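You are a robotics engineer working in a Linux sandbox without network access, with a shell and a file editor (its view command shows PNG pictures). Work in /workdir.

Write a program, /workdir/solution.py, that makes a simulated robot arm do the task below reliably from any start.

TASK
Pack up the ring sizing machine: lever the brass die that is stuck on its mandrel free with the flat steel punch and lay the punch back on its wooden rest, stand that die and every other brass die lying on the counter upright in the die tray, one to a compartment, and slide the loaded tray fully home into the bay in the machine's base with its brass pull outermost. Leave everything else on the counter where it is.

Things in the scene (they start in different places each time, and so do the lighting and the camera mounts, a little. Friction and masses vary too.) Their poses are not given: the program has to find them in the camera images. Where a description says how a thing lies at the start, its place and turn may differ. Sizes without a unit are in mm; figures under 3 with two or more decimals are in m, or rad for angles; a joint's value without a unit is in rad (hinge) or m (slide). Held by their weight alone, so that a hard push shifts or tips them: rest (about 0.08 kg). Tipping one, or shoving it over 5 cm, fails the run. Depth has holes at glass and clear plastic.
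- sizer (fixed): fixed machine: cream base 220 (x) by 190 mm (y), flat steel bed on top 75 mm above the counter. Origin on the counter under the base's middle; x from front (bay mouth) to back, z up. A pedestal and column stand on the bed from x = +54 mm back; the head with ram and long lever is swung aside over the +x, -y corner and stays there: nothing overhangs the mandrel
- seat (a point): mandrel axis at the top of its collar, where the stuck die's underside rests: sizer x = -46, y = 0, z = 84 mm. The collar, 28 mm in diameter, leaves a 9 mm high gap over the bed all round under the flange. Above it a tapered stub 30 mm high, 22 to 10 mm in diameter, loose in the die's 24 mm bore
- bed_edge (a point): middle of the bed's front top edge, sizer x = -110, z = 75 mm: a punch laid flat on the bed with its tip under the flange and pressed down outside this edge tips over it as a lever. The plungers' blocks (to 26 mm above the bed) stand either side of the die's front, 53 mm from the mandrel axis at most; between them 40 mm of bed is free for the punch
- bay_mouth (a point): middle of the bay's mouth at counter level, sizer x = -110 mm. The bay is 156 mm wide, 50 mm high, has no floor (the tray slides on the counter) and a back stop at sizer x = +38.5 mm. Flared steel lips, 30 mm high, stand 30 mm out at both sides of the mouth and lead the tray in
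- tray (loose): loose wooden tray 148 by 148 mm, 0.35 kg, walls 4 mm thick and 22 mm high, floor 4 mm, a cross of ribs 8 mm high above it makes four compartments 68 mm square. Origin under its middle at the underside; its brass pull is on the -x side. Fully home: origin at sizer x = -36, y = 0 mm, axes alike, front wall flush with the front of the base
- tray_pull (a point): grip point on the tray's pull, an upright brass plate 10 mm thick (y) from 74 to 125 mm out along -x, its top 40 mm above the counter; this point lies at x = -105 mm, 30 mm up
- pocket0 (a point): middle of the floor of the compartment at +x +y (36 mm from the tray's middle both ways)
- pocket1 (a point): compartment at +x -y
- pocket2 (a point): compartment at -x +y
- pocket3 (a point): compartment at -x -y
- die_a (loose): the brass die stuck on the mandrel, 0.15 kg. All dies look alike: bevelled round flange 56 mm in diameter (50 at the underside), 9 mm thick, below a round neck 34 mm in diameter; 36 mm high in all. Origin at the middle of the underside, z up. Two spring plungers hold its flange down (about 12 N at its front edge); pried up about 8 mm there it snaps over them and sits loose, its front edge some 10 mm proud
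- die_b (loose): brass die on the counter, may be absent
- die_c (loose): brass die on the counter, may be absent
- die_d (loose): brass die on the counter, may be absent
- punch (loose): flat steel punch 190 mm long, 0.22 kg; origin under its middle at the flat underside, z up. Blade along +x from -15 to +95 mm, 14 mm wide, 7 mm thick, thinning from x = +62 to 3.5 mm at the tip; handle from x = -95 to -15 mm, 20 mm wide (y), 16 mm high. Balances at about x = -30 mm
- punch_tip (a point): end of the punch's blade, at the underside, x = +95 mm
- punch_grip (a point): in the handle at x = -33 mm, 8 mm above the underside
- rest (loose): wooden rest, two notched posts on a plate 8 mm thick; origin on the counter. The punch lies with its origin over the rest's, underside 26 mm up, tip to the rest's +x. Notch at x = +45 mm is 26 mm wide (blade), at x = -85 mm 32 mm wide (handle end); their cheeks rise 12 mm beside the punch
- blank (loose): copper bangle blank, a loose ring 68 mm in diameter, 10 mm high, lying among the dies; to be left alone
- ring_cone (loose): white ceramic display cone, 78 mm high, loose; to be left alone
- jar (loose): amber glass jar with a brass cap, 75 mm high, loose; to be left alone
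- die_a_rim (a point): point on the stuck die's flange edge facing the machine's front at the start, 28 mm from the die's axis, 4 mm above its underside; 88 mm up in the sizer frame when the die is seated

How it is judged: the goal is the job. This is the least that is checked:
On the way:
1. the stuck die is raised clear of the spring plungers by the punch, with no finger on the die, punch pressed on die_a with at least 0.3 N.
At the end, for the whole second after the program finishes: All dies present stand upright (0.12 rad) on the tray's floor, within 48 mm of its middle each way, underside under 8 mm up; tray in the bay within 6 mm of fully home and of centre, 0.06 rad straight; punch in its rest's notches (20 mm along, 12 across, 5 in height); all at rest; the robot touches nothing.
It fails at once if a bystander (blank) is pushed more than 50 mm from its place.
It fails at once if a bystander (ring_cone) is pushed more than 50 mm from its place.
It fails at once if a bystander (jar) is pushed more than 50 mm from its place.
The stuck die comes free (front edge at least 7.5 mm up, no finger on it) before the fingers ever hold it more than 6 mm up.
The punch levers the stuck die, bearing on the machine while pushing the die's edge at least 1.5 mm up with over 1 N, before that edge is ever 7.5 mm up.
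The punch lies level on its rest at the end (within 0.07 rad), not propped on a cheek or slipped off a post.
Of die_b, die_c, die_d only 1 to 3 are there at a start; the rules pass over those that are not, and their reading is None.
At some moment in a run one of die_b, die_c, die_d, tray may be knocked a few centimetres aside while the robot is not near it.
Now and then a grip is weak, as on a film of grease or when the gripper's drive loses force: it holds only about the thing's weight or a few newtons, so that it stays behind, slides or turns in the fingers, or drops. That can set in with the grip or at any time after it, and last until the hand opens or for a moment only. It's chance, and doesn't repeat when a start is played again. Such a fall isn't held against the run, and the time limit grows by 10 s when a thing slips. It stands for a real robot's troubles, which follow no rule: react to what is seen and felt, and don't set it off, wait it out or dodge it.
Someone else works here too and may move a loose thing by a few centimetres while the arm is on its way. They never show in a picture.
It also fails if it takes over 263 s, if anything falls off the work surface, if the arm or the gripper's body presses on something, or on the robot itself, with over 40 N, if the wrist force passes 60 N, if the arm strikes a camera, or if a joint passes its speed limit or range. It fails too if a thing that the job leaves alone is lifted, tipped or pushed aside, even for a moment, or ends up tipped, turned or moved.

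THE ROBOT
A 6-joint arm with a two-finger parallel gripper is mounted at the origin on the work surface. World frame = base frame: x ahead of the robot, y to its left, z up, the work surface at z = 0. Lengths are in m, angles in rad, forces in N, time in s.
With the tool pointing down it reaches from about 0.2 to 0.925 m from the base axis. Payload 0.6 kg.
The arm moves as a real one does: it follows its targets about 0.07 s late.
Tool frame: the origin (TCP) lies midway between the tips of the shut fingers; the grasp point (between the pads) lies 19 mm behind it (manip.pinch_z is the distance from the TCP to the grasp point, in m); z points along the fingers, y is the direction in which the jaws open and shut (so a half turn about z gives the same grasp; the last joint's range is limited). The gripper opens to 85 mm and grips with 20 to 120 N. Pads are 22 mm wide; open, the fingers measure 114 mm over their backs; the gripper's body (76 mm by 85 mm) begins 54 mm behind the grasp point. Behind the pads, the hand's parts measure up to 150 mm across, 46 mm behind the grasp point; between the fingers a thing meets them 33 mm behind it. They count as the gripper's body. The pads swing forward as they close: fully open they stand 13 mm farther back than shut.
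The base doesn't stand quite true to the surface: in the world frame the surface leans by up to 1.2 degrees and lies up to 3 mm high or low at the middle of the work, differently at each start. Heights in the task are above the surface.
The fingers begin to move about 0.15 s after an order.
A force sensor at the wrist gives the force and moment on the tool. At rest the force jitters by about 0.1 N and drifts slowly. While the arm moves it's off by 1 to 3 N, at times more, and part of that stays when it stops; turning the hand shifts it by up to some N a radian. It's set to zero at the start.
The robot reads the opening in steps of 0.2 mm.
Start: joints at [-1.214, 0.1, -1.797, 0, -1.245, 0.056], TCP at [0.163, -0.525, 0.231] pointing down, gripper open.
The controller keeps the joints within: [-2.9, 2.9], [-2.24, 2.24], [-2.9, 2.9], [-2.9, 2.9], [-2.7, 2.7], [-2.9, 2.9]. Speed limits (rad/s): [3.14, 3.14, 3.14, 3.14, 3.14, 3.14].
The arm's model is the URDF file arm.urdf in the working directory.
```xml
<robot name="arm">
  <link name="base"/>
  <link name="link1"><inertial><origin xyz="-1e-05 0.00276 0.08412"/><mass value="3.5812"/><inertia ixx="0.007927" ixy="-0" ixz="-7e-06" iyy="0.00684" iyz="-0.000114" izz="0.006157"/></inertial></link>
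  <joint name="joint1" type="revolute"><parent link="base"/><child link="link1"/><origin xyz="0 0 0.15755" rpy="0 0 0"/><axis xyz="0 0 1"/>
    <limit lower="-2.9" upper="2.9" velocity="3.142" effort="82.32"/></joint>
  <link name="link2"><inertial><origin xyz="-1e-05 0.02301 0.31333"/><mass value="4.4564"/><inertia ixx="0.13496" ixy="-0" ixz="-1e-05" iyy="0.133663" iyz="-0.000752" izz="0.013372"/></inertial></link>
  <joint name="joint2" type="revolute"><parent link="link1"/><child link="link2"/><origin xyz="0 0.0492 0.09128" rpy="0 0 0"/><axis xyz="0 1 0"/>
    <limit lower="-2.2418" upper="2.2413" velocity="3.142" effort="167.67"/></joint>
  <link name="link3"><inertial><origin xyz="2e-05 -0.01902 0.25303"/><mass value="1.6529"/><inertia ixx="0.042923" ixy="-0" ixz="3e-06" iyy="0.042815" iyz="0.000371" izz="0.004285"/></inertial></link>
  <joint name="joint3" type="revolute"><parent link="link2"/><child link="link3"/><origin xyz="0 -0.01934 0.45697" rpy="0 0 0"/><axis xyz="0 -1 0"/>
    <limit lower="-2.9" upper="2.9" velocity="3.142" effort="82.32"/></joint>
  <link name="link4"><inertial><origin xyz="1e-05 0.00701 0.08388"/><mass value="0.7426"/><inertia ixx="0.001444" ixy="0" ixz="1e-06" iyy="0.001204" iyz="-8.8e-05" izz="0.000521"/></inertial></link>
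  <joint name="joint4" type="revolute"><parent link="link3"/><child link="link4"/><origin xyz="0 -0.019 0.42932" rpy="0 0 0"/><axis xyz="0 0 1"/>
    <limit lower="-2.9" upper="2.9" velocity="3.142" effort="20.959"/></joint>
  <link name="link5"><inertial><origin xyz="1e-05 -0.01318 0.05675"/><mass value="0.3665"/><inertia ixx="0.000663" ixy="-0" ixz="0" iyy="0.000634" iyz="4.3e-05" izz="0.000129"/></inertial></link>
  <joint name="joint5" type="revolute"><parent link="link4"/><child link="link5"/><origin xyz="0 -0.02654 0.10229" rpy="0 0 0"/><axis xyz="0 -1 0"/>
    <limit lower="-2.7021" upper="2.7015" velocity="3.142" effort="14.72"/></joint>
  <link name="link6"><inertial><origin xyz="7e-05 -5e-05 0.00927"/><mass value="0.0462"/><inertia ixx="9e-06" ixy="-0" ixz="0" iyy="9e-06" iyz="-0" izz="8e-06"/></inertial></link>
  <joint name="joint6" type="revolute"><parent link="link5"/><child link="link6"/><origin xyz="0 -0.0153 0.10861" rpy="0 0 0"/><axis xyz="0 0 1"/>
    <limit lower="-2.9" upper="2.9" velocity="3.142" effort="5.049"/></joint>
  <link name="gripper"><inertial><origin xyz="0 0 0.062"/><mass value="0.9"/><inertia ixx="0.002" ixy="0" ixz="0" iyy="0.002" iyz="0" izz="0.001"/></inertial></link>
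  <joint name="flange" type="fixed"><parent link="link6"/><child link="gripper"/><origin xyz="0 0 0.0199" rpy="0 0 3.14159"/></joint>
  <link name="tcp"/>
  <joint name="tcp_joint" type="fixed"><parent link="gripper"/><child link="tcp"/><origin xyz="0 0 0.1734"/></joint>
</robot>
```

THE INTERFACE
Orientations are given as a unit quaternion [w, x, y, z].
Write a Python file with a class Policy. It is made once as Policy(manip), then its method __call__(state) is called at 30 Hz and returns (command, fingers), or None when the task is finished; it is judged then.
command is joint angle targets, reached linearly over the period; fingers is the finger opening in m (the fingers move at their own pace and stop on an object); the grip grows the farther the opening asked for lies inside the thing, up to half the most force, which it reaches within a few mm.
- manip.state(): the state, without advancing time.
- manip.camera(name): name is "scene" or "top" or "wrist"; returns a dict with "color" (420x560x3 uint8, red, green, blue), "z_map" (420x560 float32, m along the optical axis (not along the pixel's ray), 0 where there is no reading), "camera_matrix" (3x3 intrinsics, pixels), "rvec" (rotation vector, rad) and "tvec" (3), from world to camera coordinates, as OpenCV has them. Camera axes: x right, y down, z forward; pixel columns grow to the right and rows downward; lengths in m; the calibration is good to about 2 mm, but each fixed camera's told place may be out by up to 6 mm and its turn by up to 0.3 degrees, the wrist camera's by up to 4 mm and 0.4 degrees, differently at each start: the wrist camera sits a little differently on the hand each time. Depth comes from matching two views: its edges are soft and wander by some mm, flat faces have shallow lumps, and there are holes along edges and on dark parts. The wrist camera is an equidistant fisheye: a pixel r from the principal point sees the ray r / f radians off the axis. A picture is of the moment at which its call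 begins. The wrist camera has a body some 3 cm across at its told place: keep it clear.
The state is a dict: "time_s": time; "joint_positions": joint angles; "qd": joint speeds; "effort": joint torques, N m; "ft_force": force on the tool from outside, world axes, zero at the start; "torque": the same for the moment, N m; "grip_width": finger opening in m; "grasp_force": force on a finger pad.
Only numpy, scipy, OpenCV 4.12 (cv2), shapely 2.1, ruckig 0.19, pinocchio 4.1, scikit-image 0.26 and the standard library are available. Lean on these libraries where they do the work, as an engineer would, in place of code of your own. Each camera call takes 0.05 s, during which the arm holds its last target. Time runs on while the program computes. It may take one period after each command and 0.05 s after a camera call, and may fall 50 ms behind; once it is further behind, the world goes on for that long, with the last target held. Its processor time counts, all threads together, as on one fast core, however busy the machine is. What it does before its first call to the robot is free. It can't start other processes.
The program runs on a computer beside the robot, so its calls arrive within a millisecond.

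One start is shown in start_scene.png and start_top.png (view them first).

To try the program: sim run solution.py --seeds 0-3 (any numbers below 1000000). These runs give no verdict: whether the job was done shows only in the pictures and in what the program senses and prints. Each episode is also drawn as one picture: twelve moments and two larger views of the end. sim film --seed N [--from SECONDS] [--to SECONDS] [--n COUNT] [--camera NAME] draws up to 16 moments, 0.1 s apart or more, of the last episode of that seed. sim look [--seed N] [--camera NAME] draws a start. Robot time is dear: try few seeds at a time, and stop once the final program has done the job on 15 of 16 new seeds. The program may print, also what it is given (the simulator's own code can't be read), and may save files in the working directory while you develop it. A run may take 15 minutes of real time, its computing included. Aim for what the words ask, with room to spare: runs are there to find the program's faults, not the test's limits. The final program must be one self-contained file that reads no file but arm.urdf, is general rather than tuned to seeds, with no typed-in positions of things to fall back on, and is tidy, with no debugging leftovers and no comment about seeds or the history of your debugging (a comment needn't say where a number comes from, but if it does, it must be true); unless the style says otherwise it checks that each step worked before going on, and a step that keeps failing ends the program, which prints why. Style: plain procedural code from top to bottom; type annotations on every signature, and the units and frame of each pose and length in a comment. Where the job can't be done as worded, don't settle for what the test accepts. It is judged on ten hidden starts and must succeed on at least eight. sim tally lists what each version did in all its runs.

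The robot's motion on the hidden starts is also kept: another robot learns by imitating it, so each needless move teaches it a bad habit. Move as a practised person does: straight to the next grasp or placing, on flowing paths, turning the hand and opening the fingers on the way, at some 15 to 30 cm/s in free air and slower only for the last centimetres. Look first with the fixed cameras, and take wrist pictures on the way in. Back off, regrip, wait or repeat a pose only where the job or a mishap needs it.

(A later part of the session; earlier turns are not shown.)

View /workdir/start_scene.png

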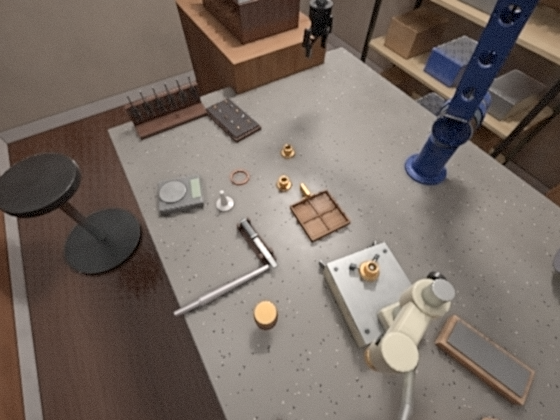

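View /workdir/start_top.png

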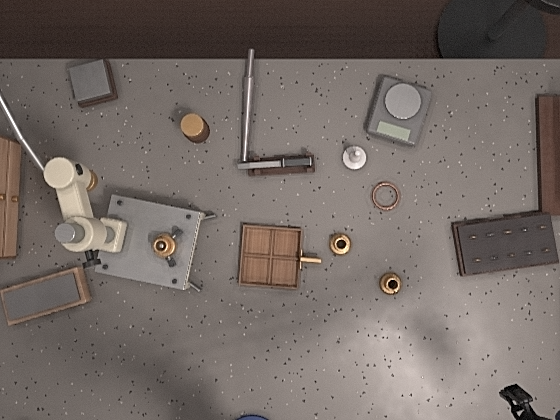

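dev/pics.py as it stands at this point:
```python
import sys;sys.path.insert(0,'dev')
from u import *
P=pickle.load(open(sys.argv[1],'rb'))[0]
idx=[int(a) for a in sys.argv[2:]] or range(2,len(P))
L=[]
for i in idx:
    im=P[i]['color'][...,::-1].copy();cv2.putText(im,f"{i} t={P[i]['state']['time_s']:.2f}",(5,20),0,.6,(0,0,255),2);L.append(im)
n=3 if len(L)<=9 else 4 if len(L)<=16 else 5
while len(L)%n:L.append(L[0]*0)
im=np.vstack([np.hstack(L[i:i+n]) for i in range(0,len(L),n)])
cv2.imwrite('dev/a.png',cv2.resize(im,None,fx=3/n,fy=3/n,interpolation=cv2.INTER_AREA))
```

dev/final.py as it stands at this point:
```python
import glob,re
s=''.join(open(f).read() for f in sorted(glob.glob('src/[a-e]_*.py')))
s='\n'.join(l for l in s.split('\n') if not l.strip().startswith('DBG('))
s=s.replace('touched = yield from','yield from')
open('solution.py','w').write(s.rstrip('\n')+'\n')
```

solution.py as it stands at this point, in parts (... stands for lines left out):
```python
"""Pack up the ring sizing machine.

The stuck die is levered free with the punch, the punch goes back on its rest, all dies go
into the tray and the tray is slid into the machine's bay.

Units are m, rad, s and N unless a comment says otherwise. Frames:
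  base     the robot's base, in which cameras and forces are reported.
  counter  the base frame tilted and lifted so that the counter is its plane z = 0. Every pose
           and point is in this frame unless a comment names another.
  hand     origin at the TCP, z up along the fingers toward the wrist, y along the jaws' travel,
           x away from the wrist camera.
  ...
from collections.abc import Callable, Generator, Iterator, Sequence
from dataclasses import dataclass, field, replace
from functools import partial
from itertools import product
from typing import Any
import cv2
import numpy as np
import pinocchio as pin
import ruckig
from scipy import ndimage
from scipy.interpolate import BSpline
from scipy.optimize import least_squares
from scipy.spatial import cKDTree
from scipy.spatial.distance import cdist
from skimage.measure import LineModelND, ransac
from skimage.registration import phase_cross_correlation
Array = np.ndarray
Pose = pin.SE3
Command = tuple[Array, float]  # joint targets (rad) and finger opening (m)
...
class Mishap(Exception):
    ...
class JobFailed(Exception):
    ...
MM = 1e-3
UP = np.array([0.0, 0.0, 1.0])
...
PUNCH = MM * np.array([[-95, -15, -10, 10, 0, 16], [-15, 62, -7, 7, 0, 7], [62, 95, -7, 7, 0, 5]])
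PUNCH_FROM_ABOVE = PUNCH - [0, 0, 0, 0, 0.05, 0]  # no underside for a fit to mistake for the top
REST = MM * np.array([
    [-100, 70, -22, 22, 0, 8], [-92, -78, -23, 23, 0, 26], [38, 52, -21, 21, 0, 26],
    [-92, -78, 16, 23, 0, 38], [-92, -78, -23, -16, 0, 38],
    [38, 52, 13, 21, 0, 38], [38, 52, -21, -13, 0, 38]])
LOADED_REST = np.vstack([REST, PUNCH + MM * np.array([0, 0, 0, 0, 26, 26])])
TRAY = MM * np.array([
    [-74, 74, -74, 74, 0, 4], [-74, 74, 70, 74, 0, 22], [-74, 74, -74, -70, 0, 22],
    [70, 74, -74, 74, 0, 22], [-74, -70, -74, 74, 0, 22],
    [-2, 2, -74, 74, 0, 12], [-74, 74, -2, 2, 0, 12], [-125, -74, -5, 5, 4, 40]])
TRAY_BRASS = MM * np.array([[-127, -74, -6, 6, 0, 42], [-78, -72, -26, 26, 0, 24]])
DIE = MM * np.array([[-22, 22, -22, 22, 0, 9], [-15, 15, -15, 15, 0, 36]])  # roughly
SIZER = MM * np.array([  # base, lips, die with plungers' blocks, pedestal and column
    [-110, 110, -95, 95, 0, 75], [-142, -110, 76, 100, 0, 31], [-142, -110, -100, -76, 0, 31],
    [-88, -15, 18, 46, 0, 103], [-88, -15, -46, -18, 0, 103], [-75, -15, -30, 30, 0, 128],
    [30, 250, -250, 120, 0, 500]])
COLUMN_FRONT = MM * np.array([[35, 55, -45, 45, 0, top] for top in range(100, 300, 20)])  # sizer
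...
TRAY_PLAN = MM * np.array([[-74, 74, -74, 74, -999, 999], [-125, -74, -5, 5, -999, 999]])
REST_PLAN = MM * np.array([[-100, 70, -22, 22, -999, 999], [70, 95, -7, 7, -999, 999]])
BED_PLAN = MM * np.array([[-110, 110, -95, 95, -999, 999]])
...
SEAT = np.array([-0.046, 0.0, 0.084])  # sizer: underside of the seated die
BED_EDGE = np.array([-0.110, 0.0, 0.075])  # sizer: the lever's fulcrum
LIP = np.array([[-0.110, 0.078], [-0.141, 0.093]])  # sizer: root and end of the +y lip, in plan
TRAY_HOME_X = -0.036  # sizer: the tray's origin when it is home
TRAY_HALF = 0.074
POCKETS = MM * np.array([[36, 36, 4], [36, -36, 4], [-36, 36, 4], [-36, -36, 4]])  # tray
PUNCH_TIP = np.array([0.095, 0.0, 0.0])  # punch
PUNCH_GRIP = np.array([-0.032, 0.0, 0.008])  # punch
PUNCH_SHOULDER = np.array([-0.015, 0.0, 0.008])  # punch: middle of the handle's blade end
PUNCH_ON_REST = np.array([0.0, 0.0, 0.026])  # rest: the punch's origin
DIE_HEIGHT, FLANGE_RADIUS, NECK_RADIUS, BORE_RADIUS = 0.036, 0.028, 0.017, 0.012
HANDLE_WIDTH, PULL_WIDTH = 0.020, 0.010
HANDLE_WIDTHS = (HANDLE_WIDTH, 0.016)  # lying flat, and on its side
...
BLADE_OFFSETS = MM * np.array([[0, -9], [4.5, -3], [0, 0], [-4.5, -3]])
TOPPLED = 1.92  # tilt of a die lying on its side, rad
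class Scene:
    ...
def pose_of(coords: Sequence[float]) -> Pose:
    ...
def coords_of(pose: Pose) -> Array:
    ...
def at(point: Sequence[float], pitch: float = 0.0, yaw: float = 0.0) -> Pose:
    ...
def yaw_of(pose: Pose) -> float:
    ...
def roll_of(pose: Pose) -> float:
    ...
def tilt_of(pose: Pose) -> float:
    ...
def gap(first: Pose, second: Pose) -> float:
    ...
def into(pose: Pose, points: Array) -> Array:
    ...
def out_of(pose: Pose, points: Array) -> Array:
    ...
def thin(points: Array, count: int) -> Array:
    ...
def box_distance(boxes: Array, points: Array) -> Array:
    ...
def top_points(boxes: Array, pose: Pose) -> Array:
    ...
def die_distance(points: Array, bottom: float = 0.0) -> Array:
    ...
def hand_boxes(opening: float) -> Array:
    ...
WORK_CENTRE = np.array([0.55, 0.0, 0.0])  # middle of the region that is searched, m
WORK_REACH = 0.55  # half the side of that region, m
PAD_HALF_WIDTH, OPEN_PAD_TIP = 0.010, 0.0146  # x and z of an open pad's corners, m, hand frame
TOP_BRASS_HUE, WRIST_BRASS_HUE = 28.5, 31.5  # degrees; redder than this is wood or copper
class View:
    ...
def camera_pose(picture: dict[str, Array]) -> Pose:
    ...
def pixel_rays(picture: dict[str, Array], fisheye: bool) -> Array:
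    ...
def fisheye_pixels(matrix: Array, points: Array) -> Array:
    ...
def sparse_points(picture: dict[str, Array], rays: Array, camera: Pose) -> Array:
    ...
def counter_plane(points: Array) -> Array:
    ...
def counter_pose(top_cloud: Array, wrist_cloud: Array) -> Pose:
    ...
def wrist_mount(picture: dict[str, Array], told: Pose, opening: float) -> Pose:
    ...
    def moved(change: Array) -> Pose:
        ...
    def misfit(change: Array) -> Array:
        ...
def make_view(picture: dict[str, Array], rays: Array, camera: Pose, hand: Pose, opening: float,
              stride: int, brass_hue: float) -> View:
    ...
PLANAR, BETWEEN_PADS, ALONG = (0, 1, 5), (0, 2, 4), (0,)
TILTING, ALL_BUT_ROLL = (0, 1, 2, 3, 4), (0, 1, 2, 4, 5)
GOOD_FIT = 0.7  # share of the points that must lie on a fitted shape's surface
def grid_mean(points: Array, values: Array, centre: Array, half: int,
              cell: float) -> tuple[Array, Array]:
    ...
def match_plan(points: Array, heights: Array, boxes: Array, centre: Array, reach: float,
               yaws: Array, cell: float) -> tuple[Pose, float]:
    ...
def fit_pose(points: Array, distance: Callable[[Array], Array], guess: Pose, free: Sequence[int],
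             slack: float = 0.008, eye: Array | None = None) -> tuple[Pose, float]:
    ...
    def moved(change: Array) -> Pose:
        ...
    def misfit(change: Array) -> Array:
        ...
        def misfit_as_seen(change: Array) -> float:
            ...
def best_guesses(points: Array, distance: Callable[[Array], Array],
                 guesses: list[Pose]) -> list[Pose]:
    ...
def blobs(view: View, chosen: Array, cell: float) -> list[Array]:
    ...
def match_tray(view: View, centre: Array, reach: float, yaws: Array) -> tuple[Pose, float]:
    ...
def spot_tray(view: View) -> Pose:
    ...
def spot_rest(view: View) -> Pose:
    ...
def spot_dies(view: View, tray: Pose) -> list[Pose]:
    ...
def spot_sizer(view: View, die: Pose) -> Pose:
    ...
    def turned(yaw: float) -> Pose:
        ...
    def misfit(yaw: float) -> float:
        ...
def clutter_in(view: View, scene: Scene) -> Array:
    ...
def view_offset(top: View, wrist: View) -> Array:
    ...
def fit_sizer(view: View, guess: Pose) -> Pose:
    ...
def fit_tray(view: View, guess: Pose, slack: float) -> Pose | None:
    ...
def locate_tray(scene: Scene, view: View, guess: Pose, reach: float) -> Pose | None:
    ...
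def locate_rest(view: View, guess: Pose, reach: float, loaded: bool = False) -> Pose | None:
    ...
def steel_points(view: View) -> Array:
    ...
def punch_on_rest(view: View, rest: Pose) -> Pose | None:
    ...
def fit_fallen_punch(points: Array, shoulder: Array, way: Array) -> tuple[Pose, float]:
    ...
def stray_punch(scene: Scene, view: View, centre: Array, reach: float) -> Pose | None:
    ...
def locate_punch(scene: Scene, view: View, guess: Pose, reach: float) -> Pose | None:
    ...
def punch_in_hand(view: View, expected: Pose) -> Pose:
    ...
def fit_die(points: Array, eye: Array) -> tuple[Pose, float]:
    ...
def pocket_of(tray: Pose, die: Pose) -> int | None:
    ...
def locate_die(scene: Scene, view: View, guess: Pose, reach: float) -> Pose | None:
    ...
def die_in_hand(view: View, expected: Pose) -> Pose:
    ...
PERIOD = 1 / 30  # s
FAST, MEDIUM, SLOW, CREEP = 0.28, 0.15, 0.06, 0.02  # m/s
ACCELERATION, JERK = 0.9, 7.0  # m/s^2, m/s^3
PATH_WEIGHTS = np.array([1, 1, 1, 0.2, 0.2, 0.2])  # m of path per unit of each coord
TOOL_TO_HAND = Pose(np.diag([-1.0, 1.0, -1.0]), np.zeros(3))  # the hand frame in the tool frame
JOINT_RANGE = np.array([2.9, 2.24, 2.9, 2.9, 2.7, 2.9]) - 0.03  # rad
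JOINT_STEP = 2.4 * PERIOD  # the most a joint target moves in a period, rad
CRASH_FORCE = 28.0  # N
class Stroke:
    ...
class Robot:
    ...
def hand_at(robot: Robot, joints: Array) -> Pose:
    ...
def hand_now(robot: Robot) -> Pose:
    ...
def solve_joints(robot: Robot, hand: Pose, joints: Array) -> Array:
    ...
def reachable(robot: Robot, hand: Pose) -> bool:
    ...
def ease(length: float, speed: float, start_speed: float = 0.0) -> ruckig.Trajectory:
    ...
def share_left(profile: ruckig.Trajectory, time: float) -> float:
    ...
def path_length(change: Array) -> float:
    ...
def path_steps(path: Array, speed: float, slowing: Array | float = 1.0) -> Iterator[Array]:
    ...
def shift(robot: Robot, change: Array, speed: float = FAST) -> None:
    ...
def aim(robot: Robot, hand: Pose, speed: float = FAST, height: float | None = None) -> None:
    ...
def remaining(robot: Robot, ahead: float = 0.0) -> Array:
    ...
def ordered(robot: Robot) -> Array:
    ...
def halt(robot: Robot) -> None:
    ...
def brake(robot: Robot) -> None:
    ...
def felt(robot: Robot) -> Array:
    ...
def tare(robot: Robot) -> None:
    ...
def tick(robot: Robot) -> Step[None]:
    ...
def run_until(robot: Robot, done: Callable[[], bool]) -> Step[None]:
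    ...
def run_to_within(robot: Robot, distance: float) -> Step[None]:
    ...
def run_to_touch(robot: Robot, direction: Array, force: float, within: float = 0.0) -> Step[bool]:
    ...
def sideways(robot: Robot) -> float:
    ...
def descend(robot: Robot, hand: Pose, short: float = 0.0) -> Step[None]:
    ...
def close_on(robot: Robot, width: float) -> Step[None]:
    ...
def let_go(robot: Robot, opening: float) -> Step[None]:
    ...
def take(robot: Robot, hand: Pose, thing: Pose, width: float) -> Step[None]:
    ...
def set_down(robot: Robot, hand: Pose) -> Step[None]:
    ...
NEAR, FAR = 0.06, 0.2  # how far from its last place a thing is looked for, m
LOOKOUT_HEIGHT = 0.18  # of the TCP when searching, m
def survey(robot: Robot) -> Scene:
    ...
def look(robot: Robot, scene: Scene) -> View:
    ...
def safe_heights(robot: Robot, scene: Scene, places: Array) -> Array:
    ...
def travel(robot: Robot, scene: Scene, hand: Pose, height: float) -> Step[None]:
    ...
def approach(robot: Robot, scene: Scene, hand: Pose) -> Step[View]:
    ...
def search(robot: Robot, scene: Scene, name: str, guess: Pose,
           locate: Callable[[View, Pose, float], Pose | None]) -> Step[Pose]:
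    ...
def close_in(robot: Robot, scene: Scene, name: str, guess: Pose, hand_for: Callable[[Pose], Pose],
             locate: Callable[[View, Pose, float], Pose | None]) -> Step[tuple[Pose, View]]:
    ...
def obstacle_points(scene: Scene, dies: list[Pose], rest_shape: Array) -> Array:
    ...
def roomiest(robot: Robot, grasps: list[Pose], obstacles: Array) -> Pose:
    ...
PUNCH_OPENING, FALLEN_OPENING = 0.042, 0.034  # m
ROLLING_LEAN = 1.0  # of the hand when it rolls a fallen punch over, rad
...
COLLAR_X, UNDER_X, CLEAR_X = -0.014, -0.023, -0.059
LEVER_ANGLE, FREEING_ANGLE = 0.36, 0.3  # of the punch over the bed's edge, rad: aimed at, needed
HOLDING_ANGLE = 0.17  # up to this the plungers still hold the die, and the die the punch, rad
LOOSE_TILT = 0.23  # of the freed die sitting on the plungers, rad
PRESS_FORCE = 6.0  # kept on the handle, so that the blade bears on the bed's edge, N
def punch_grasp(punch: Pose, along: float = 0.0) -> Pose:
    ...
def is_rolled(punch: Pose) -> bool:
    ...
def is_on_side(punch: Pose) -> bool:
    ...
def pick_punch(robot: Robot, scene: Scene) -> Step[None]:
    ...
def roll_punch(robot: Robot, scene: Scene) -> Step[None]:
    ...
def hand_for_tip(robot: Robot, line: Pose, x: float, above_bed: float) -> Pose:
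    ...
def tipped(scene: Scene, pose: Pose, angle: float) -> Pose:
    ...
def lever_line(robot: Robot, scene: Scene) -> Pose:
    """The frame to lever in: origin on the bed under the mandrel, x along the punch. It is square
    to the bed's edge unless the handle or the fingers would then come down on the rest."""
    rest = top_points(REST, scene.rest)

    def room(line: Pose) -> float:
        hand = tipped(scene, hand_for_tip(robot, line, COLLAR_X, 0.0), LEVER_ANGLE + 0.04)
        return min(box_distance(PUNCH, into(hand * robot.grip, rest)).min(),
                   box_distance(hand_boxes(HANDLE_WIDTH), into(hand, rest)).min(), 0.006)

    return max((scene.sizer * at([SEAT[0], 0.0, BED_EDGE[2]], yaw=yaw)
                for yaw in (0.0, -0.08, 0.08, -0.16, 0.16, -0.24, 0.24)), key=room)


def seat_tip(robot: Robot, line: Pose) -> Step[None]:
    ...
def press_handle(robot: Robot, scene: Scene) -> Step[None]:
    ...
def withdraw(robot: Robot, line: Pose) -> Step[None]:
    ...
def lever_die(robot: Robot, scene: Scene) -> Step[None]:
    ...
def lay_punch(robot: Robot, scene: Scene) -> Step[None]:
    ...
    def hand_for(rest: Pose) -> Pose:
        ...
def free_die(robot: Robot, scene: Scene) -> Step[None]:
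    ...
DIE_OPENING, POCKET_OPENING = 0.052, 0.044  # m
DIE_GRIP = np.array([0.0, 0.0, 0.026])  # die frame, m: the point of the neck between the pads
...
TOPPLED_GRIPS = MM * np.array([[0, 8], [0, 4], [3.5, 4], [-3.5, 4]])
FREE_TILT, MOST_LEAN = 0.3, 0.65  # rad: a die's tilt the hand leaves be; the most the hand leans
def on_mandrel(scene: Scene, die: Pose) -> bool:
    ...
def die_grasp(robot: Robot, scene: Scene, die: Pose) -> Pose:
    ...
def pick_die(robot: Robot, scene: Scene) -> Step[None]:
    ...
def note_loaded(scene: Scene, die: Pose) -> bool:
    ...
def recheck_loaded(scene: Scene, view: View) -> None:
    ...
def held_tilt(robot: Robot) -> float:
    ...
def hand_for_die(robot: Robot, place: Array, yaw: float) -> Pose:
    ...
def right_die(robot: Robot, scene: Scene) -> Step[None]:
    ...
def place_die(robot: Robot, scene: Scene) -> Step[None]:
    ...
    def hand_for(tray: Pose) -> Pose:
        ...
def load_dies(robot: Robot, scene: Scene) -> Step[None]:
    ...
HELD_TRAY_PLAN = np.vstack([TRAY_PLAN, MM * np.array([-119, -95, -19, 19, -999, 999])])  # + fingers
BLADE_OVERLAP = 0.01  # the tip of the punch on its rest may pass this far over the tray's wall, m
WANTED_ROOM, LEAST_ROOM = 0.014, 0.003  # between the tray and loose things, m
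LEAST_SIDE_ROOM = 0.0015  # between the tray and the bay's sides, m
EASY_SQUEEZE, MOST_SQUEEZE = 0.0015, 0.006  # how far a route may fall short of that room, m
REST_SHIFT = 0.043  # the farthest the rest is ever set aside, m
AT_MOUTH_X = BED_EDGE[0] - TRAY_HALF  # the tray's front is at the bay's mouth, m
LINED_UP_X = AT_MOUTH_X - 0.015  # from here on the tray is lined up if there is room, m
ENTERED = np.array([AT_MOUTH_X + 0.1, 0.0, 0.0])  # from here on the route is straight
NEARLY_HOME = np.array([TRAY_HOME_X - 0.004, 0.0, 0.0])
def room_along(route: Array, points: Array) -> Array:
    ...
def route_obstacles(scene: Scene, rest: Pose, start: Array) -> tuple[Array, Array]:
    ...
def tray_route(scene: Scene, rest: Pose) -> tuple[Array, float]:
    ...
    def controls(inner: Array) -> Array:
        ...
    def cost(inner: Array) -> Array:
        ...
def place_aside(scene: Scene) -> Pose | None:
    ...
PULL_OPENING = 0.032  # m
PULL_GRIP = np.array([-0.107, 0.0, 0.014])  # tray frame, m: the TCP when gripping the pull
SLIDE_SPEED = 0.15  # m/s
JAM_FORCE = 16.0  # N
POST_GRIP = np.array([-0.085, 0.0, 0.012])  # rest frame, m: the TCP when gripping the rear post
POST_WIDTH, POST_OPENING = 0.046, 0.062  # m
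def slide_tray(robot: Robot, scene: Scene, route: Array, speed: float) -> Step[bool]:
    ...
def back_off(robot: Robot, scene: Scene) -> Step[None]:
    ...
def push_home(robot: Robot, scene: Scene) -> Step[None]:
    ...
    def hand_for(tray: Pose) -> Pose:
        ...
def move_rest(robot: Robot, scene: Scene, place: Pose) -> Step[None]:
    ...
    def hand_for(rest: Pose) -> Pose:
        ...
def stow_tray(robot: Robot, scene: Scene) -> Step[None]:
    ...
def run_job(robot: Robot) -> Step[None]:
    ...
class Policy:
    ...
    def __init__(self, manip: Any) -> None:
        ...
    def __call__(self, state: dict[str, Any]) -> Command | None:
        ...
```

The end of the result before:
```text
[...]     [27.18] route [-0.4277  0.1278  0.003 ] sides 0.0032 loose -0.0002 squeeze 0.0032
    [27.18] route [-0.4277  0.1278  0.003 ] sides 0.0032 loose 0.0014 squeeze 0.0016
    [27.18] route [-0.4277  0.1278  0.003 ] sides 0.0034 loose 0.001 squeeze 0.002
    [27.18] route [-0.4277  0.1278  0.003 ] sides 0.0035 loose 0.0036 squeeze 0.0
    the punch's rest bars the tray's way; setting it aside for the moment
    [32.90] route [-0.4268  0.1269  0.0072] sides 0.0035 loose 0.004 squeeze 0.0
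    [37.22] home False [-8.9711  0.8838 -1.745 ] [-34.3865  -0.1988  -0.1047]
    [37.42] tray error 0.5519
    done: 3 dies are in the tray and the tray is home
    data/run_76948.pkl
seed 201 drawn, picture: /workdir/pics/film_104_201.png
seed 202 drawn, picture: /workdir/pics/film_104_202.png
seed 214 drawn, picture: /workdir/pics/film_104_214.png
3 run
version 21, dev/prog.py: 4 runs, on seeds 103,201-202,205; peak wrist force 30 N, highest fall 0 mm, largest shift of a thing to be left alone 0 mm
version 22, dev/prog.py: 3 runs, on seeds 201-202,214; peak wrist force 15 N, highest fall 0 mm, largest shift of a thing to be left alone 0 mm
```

```bash
cd /workdir && python - <<'E'
import pickle
P=pickle.load(open('data/run_100739.pkl','rb'))[0]
print(len(P))
E
python dev/pics.py data/run_100739.pkl 15 16 17 18 19 20 21
```

View /workdir/dev/a.png

```text
22
```

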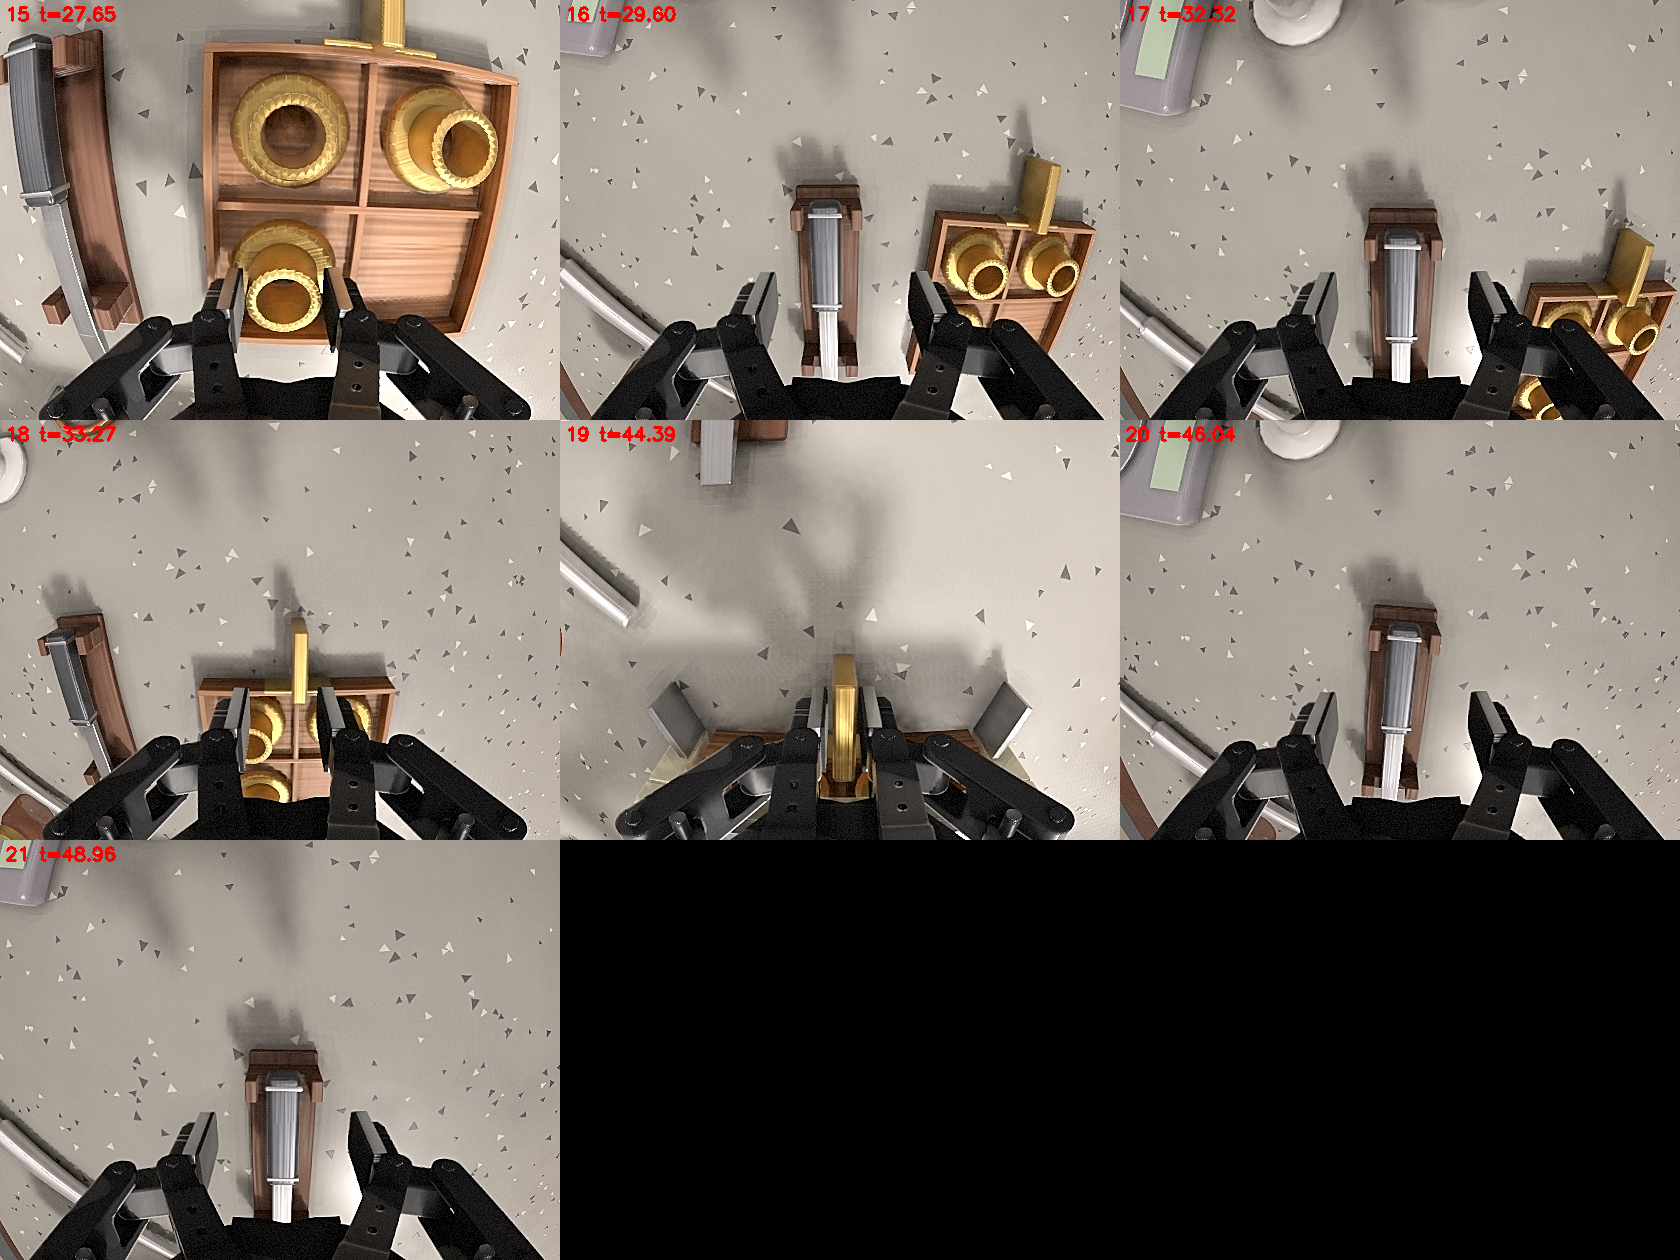

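```bash
cd /workdir && python dev/final.py; awk 'length>100{print FILENAME": "FNR": "$0}' solution.py; grep -n "DBG\|seed" solution.py; python - <<'E'
import ast,re
s=open('/workdir/solution.py').read();t=ast.parse(s)
names=set()
for n in ast.walk(t):
    if isinstance(n,ast.FunctionDef):
        names.add(n.name)
        if n.returns is None or any(a.annotation is None and a.arg!='self' for a in n.args.args): print('annot',n.name)
        loads={x.id for x in ast.walk(n) if isinstance(x,ast.Name) and isinstance(x.ctx,ast.Load)}
        for x in ast.walk(n):
            if isinstance(x,ast.Name) and isinstance(x.ctx,ast.Store) and x.id not in loads and x.id!='_': print('unused local',n.name,x.id)
    if isinstance(n,ast.alias): names.add(n.asname or n.name)
    if isinstance(n,ast.Name) and n.id.isupper(): names.add(n.id)
for n in names:
    if len(re.findall(r'\b'+n+r'\b',s))<2: print('unused',n)
E
sed -n '/^# The punch$/,/^def lever_line/p;/^# The tray.s route/,/^def tray_route/p;/^def place_aside/,/^# The tray$/p' solution.py
```

```text
unused __call__
unused __init__
# The punch

PUNCH_OPENING, FALLEN_OPENING = 0.042, 0.034  # m
ROLLING_LEAN = 1.0  # of the hand when it rolls a fallen punch over, rad
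# Places of the tip, m, as x from the mandrel's axis: at the collar, still under the flange, and
# clear of the plungers' blocks
COLLAR_X, UNDER_X, CLEAR_X = -0.014, -0.023, -0.059
LEVER_ANGLE, FREEING_ANGLE = 0.36, 0.3  # of the punch over the bed's edge, rad: aimed at, needed
HOLDING_ANGLE = 0.17  # up to this the plungers still hold the die, and the die the punch, rad
LOOSE_TILT = 0.23  # of the freed die sitting on the plungers, rad
PRESS_FORCE = 6.0  # kept on the handle, so that the blade bears on the bed's edge, N


def punch_grasp(punch: Pose, along: float = 0.0) -> Pose:
    """The hand's pose for gripping the punch where it lies, some way (m) along from its balance
    point. The fingertips stay clear of the counter, and only nip a punch that is to be rolled."""
    x, y, z = out_of(punch, PUNCH_GRIP + [along, 0.0, 0.0])
    pitch = float(np.clip(coords_of(punch)[4], -0.45, 0.45))
    beyond = min(-0.002 if is_rolled(punch) else 0.014,
                 (z - 0.003 - 0.011 * abs(pitch)) / np.cos(pitch))
    return at([x, y, z], pitch, yaw_of(punch)) * at(-beyond * UP)


def is_rolled(punch: Pose) -> bool:
    """Whether the punch is on its side or its back."""
    return abs(roll_of(punch)) > np.pi / 4


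def is_on_side(punch: Pose) -> bool:
    """Whether the punch is on one of its narrow faces."""
    return np.pi / 4 < abs(roll_of(punch)) < 3 * np.pi / 4


def take_punch(robot: Robot, hand: Pose, punch: Pose) -> Step[None]:
    """Go down to a pose of the hand and grip the punch's handle there."""
    overhang = out_of(hand.actInv(punch), PUNCH_TIP)[0]
    yield from take(robot, hand, punch, HANDLE_WIDTHS[is_on_side(punch)], overhang)


def pick_punch(robot: Robot, scene: Scene) -> Step[None]:
    """Take the punch from its rest, or from where it fell."""
    robot.next_opening = PUNCH_OPENING
    scene.punch, _ = yield from close_in(robot, scene, "the punch", scene.punch, punch_grasp,
                                         partial(locate_punch, scene))
    hand = punch_grasp(scene.punch)
    if gap(scene.punch, scene.rest) > 0.015:
        robot.next_opening = FALLEN_OPENING
        grasps = [punch_grasp(scene.punch, along) for along in (0.0, -0.015, -0.03, -0.05)]
        hand = roomiest(robot, grasps, obstacle_points(scene, scene.dies, REST))
    yield from take_punch(robot, hand, scene.punch)


def roll_punch(robot: Robot, scene: Scene) -> Step[None]:
    """Roll the held punch over on the nearest bare stretch of counter, with the hand leaning.

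    From its side it is stood on a long edge, past its balance. From its back the hand cannot lean
    that far, so it is let go a little higher up and spins off the lower pad."""
    spots = np.array([[radius * np.cos(angle), radius * np.sin(angle)]
                      for radius in np.arange(0.36, 0.7, 0.03) for angle in np.arange(-1, 1, 0.06)])
    obstacles = obstacle_points(scene, scene.dies, REST)
    room = cKDTree(obstacles[:, :2]).query(spots)[0]
    spots = spots[room >= min(room.max(), 0.14)]
    spot = spots[np.argmin(np.linalg.norm(spots - robot.goal[:2], axis=1))]
    on_side = is_on_side(robot.grip)
    ways = [np.sign(roll_of(robot.grip))] if on_side else [-1, 1]
    height = 0.014 if on_side else 0.05  # of the TCP, m
    hands = [pose_of([*spot, height, -way * ROLLING_LEAN, 0.0, robot.goal[5] + turn])
             for turn in np.arange(-7, 8) * 0.3 for way in ways]
    # Leaning toward the robot's base would straighten the wrist
    hand = roomiest(robot, [hand for hand in hands if hand.rotation[:2, 2] @ spot > 0], obstacles)
    yield from travel(robot, scene, hand, 0.09)
    yield from run_until(robot, lambda: sideways(robot) < 0.02)
    if on_side:
        yield from set_down(robot, hand)
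    else:
        yield from descend(robot, hand)
        yield from run_to_within(robot, 0.002)
    yield from let_go(robot, robot.held_width + 0.004)
    shift(robot, 0.025 * hand.rotation[:, 2], SLOW)
    yield from run_to_within(robot, 0.01)
    scene.punch = at([*spot, 0.0], yaw=yaw_of(hand)) * at([-PUNCH_GRIP[0], 0.0, 0.0])


def hand_for_tip(robot: Robot, line: Pose, x: float, above_bed: float) -> Pose:
    """The hand's pose that holds the punch flat along a lever line, with its tip at an x (m) of
    that line's frame and some way (m) above the bed."""
    return line * at([x, 0.0, above_bed] - PUNCH_TIP) * robot.grip.inverse()


def tipped(scene: Scene, pose: Pose, angle: float) -> Pose:
    """A pose after it has swung by an angle (rad) about the bed's edge, the outer side down."""
    edge = scene.sizer * at(BED_EDGE)
    return edge * at([0, 0, 0], -angle) * edge.actInv(pose)


def lever_line(robot: Robot, scene: Scene) -> Pose:
# The tray's route. A route is a list of the tray's [x, y (m), yaw (rad)] in the sizer frame.

HELD_TRAY = MM * np.array([  # tray frame: walls, the dies' necks, pull, fingers
    [-74, 74, -74, 74, -999, 22], [-60, 60, -60, 60, -999, 999], [-125, -74, -5, 5, -999, 999],
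    [-119, -95, -19, 19, -999, 999]])
RESTING_BLADE = MM * np.array([[70, 95, -7, 7, 26, 33]])  # rest frame; the walls pass under it
WANTED_ROOM, LEAST_ROOM = 0.014, 0.003  # between the tray and loose things, m
LEAST_SIDE_ROOM = 0.0015  # between the tray and the bay's sides, m
EASY_SQUEEZE, MOST_SQUEEZE = 0.0015, 0.007  # how far a route may fall short of that room, m
REST_SHIFT = 0.043  # the farthest the rest is ever set aside, m
AT_MOUTH_X = BED_EDGE[0] - TRAY_HALF  # the tray's front is at the bay's mouth, m
LINED_UP_X = AT_MOUTH_X - 0.015  # from here on the tray is lined up if there is room, m
ENTERED = np.array([AT_MOUTH_X + 0.1, 0.0, 0.0])  # from here on the route is straight
NEARLY_HOME = np.array([TRAY_HOME_X - 0.004, 0.0, 0.0])


def room_along(route: Array, points: Array) -> Array:
    """The distance (m) from the held tray at each place of a route to each point (m)."""
    dx, dy = points[:, 0] - route[:, :1], points[:, 1] - route[:, 1:2]
    cos, sin = np.cos(route[:, 2:]), np.sin(route[:, 2:])
    height = np.where(points[:, 2] > 0.01, points[:, 2], -0.5)  # low points count in plan only
    local = np.dstack([cos * dx + sin * dy, cos * dy - sin * dx, np.broadcast_to(height, dx.shape)])
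    return box_distance(HELD_TRAY, local.reshape(-1, 3)).reshape(dx.shape)


def route_obstacles(scene: Scene, rest: Pose, start: Array) -> tuple[Array, Array]:
    """Points (m, sizer frame) of the bay's sides and of the loose things near the route."""
    side = np.vstack([np.linspace(*LIP, 7), np.linspace(LIP[0], LIP[0] * [0, 1, 0], 19)[1:]])
    plate = top_points(REST[:1], Pose.Identity()) * [1, 1, 0]
    outline = out_of(rest, plate[box_distance(REST_PLAN[:1], plate) > -MM])
    clutter = scene.clutter[box_distance(TRAY_PLAN, into(scene.tray, scene.clutter)) > 0.003]
    loose = into(scene.sizer, np.vstack([outline, top_points(RESTING_BLADE, rest),
                                         clutter * [1, 1, 0]]))
    loose = loose[np.unique(np.rint(loose / 0.004), axis=0, return_index=True)[1]]
    corridor = np.linspace(start - [0.02, 0, 0], [LIP[1, 0] - TRAY_HALF, 0, 0], 8)
    near = room_along(corridor, loose).min(axis=0) < 0.05
    return np.vstack([side, side * [1, -1, 1]]), loose[near]


def tray_route(scene: Scene, rest: Pose) -> tuple[Array, float]:
def place_aside(scene: Scene) -> Pose | None:
    """Where to set the rest aside to let the tray by; None if it can stay where it is."""
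    def is_free(rest: Pose) -> bool:
        return box_distance(REST_PLAN, into(rest, scene.clutter)).min() > 0.007

    best, least_squeeze = None, tray_route(scene, scene.rest)[1] - MM  # a move must gain this
    distances = np.linspace(0.0, min(0.015 + 3 * least_squeeze, REST_SHIFT), 7)[1:]
    for heading in np.radians([270, 240, 210, 180]):  # sizer frame: from sideways to straight out
        if least_squeeze < EASY_SQUEEZE:
            break
        way = scene.sizer.rotation @ [np.cos(heading), np.sin(heading), 0.0]
        places = list(takewhile(is_free, (at(way * far) * scene.rest for far in distances)))
        if places and (squeeze := tray_route(scene, places[-1])[1]) < least_squeeze:
            best, least_squeeze = places[-1], squeeze
    if least_squeeze > MOST_SQUEEZE:
        raise JobFailed("the tray's way to the bay is blocked, and setting the punch's rest aside "
                        f"by up to {REST_SHIFT / MM:.0f} mm would not clear it")
    return best


# -------------------------------------------------------------------------------------------------
# The tray
```

```bash
cd /workdir && python - <<'E'
exec(open('dev/ed.py').read())
sub('e','''unless the handle or the fingers would then come down on the rest."""
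    rest = top_points(REST, scene.rest)
''','''unless the handle or the fingers would come down on the rest or a die."""
    below = np.vstack([top_points(REST, scene.rest),
                       *(top_points(DIE, die) for die in scene.dies[1:])])
''')
sub('e','into(hand * robot.grip, rest)','into(hand * robot.grip, below)')
sub('e','hand_boxes(HANDLE_WIDTH), into(hand, rest)','hand_boxes(HANDLE_WIDTH), into(hand, below)')
sub('a','''into the tray and the tray is slid into the machine's bay.
''','''into the tray and the tray is slid into the machine's bay. Where the punch's rest bars the tray's
way it is slid a little aside and put back afterwards; if that cannot clear the way, the program
stops and says so.
''')
E
python dev/final.py; awk 'length>100{print FILENAME": "FNR": "$0}' solution.py; sim run solution.py --seeds 104-107
```

```text
seed 104: ran (32.67 s, 0.23 s of it while the program computed)
  peaks (forces smoothed over 0.04 s; joint_speed as a share of its limit): {'wrist_N': 10.54, 'joint_speed': 0.4}
  printed:
    done: 2 dies are in the tray and the tray is home
seed 105: ran (35.88 s, 0.38 s of it while the program computed)
  peaks (forces smoothed over 0.04 s; joint_speed as a share of its limit): {'wrist_N': 10.25, 'joint_speed': 0.31}; upsets: ['tray was moved 29 mm at 2.3 s']
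  printed:
    done: 3 dies are in the tray and the tray is home
seed 106: ran (40.08 s, 0.72 s of it while the program computed)
  peaks (forces smoothed over 0.04 s; joint_speed as a share of its limit): {'wrist_N': 11.75, 'joint_speed': 0.31}
  printed:
    done: 4 dies are in the tray and the tray is home
seed 107: ran (29.44 s, 0.26 s of it while the program computed)
  peaks (forces smoothed over 0.04 s; joint_speed as a share of its limit): {'wrist_N': 12.09, 'joint_speed': 0.27}
  printed:
    done: 2 dies are in the tray and the tray is home
seed 104 drawn, picture: /workdir/pics/film_108_104.png
seed 105 drawn, picture: /workdir/pics/film_108_105.png
seed 106 drawn, picture: /workdir/pics/film_108_106.png
seed 107 drawn, picture: /workdir/pics/film_108_107.png
4 run
```

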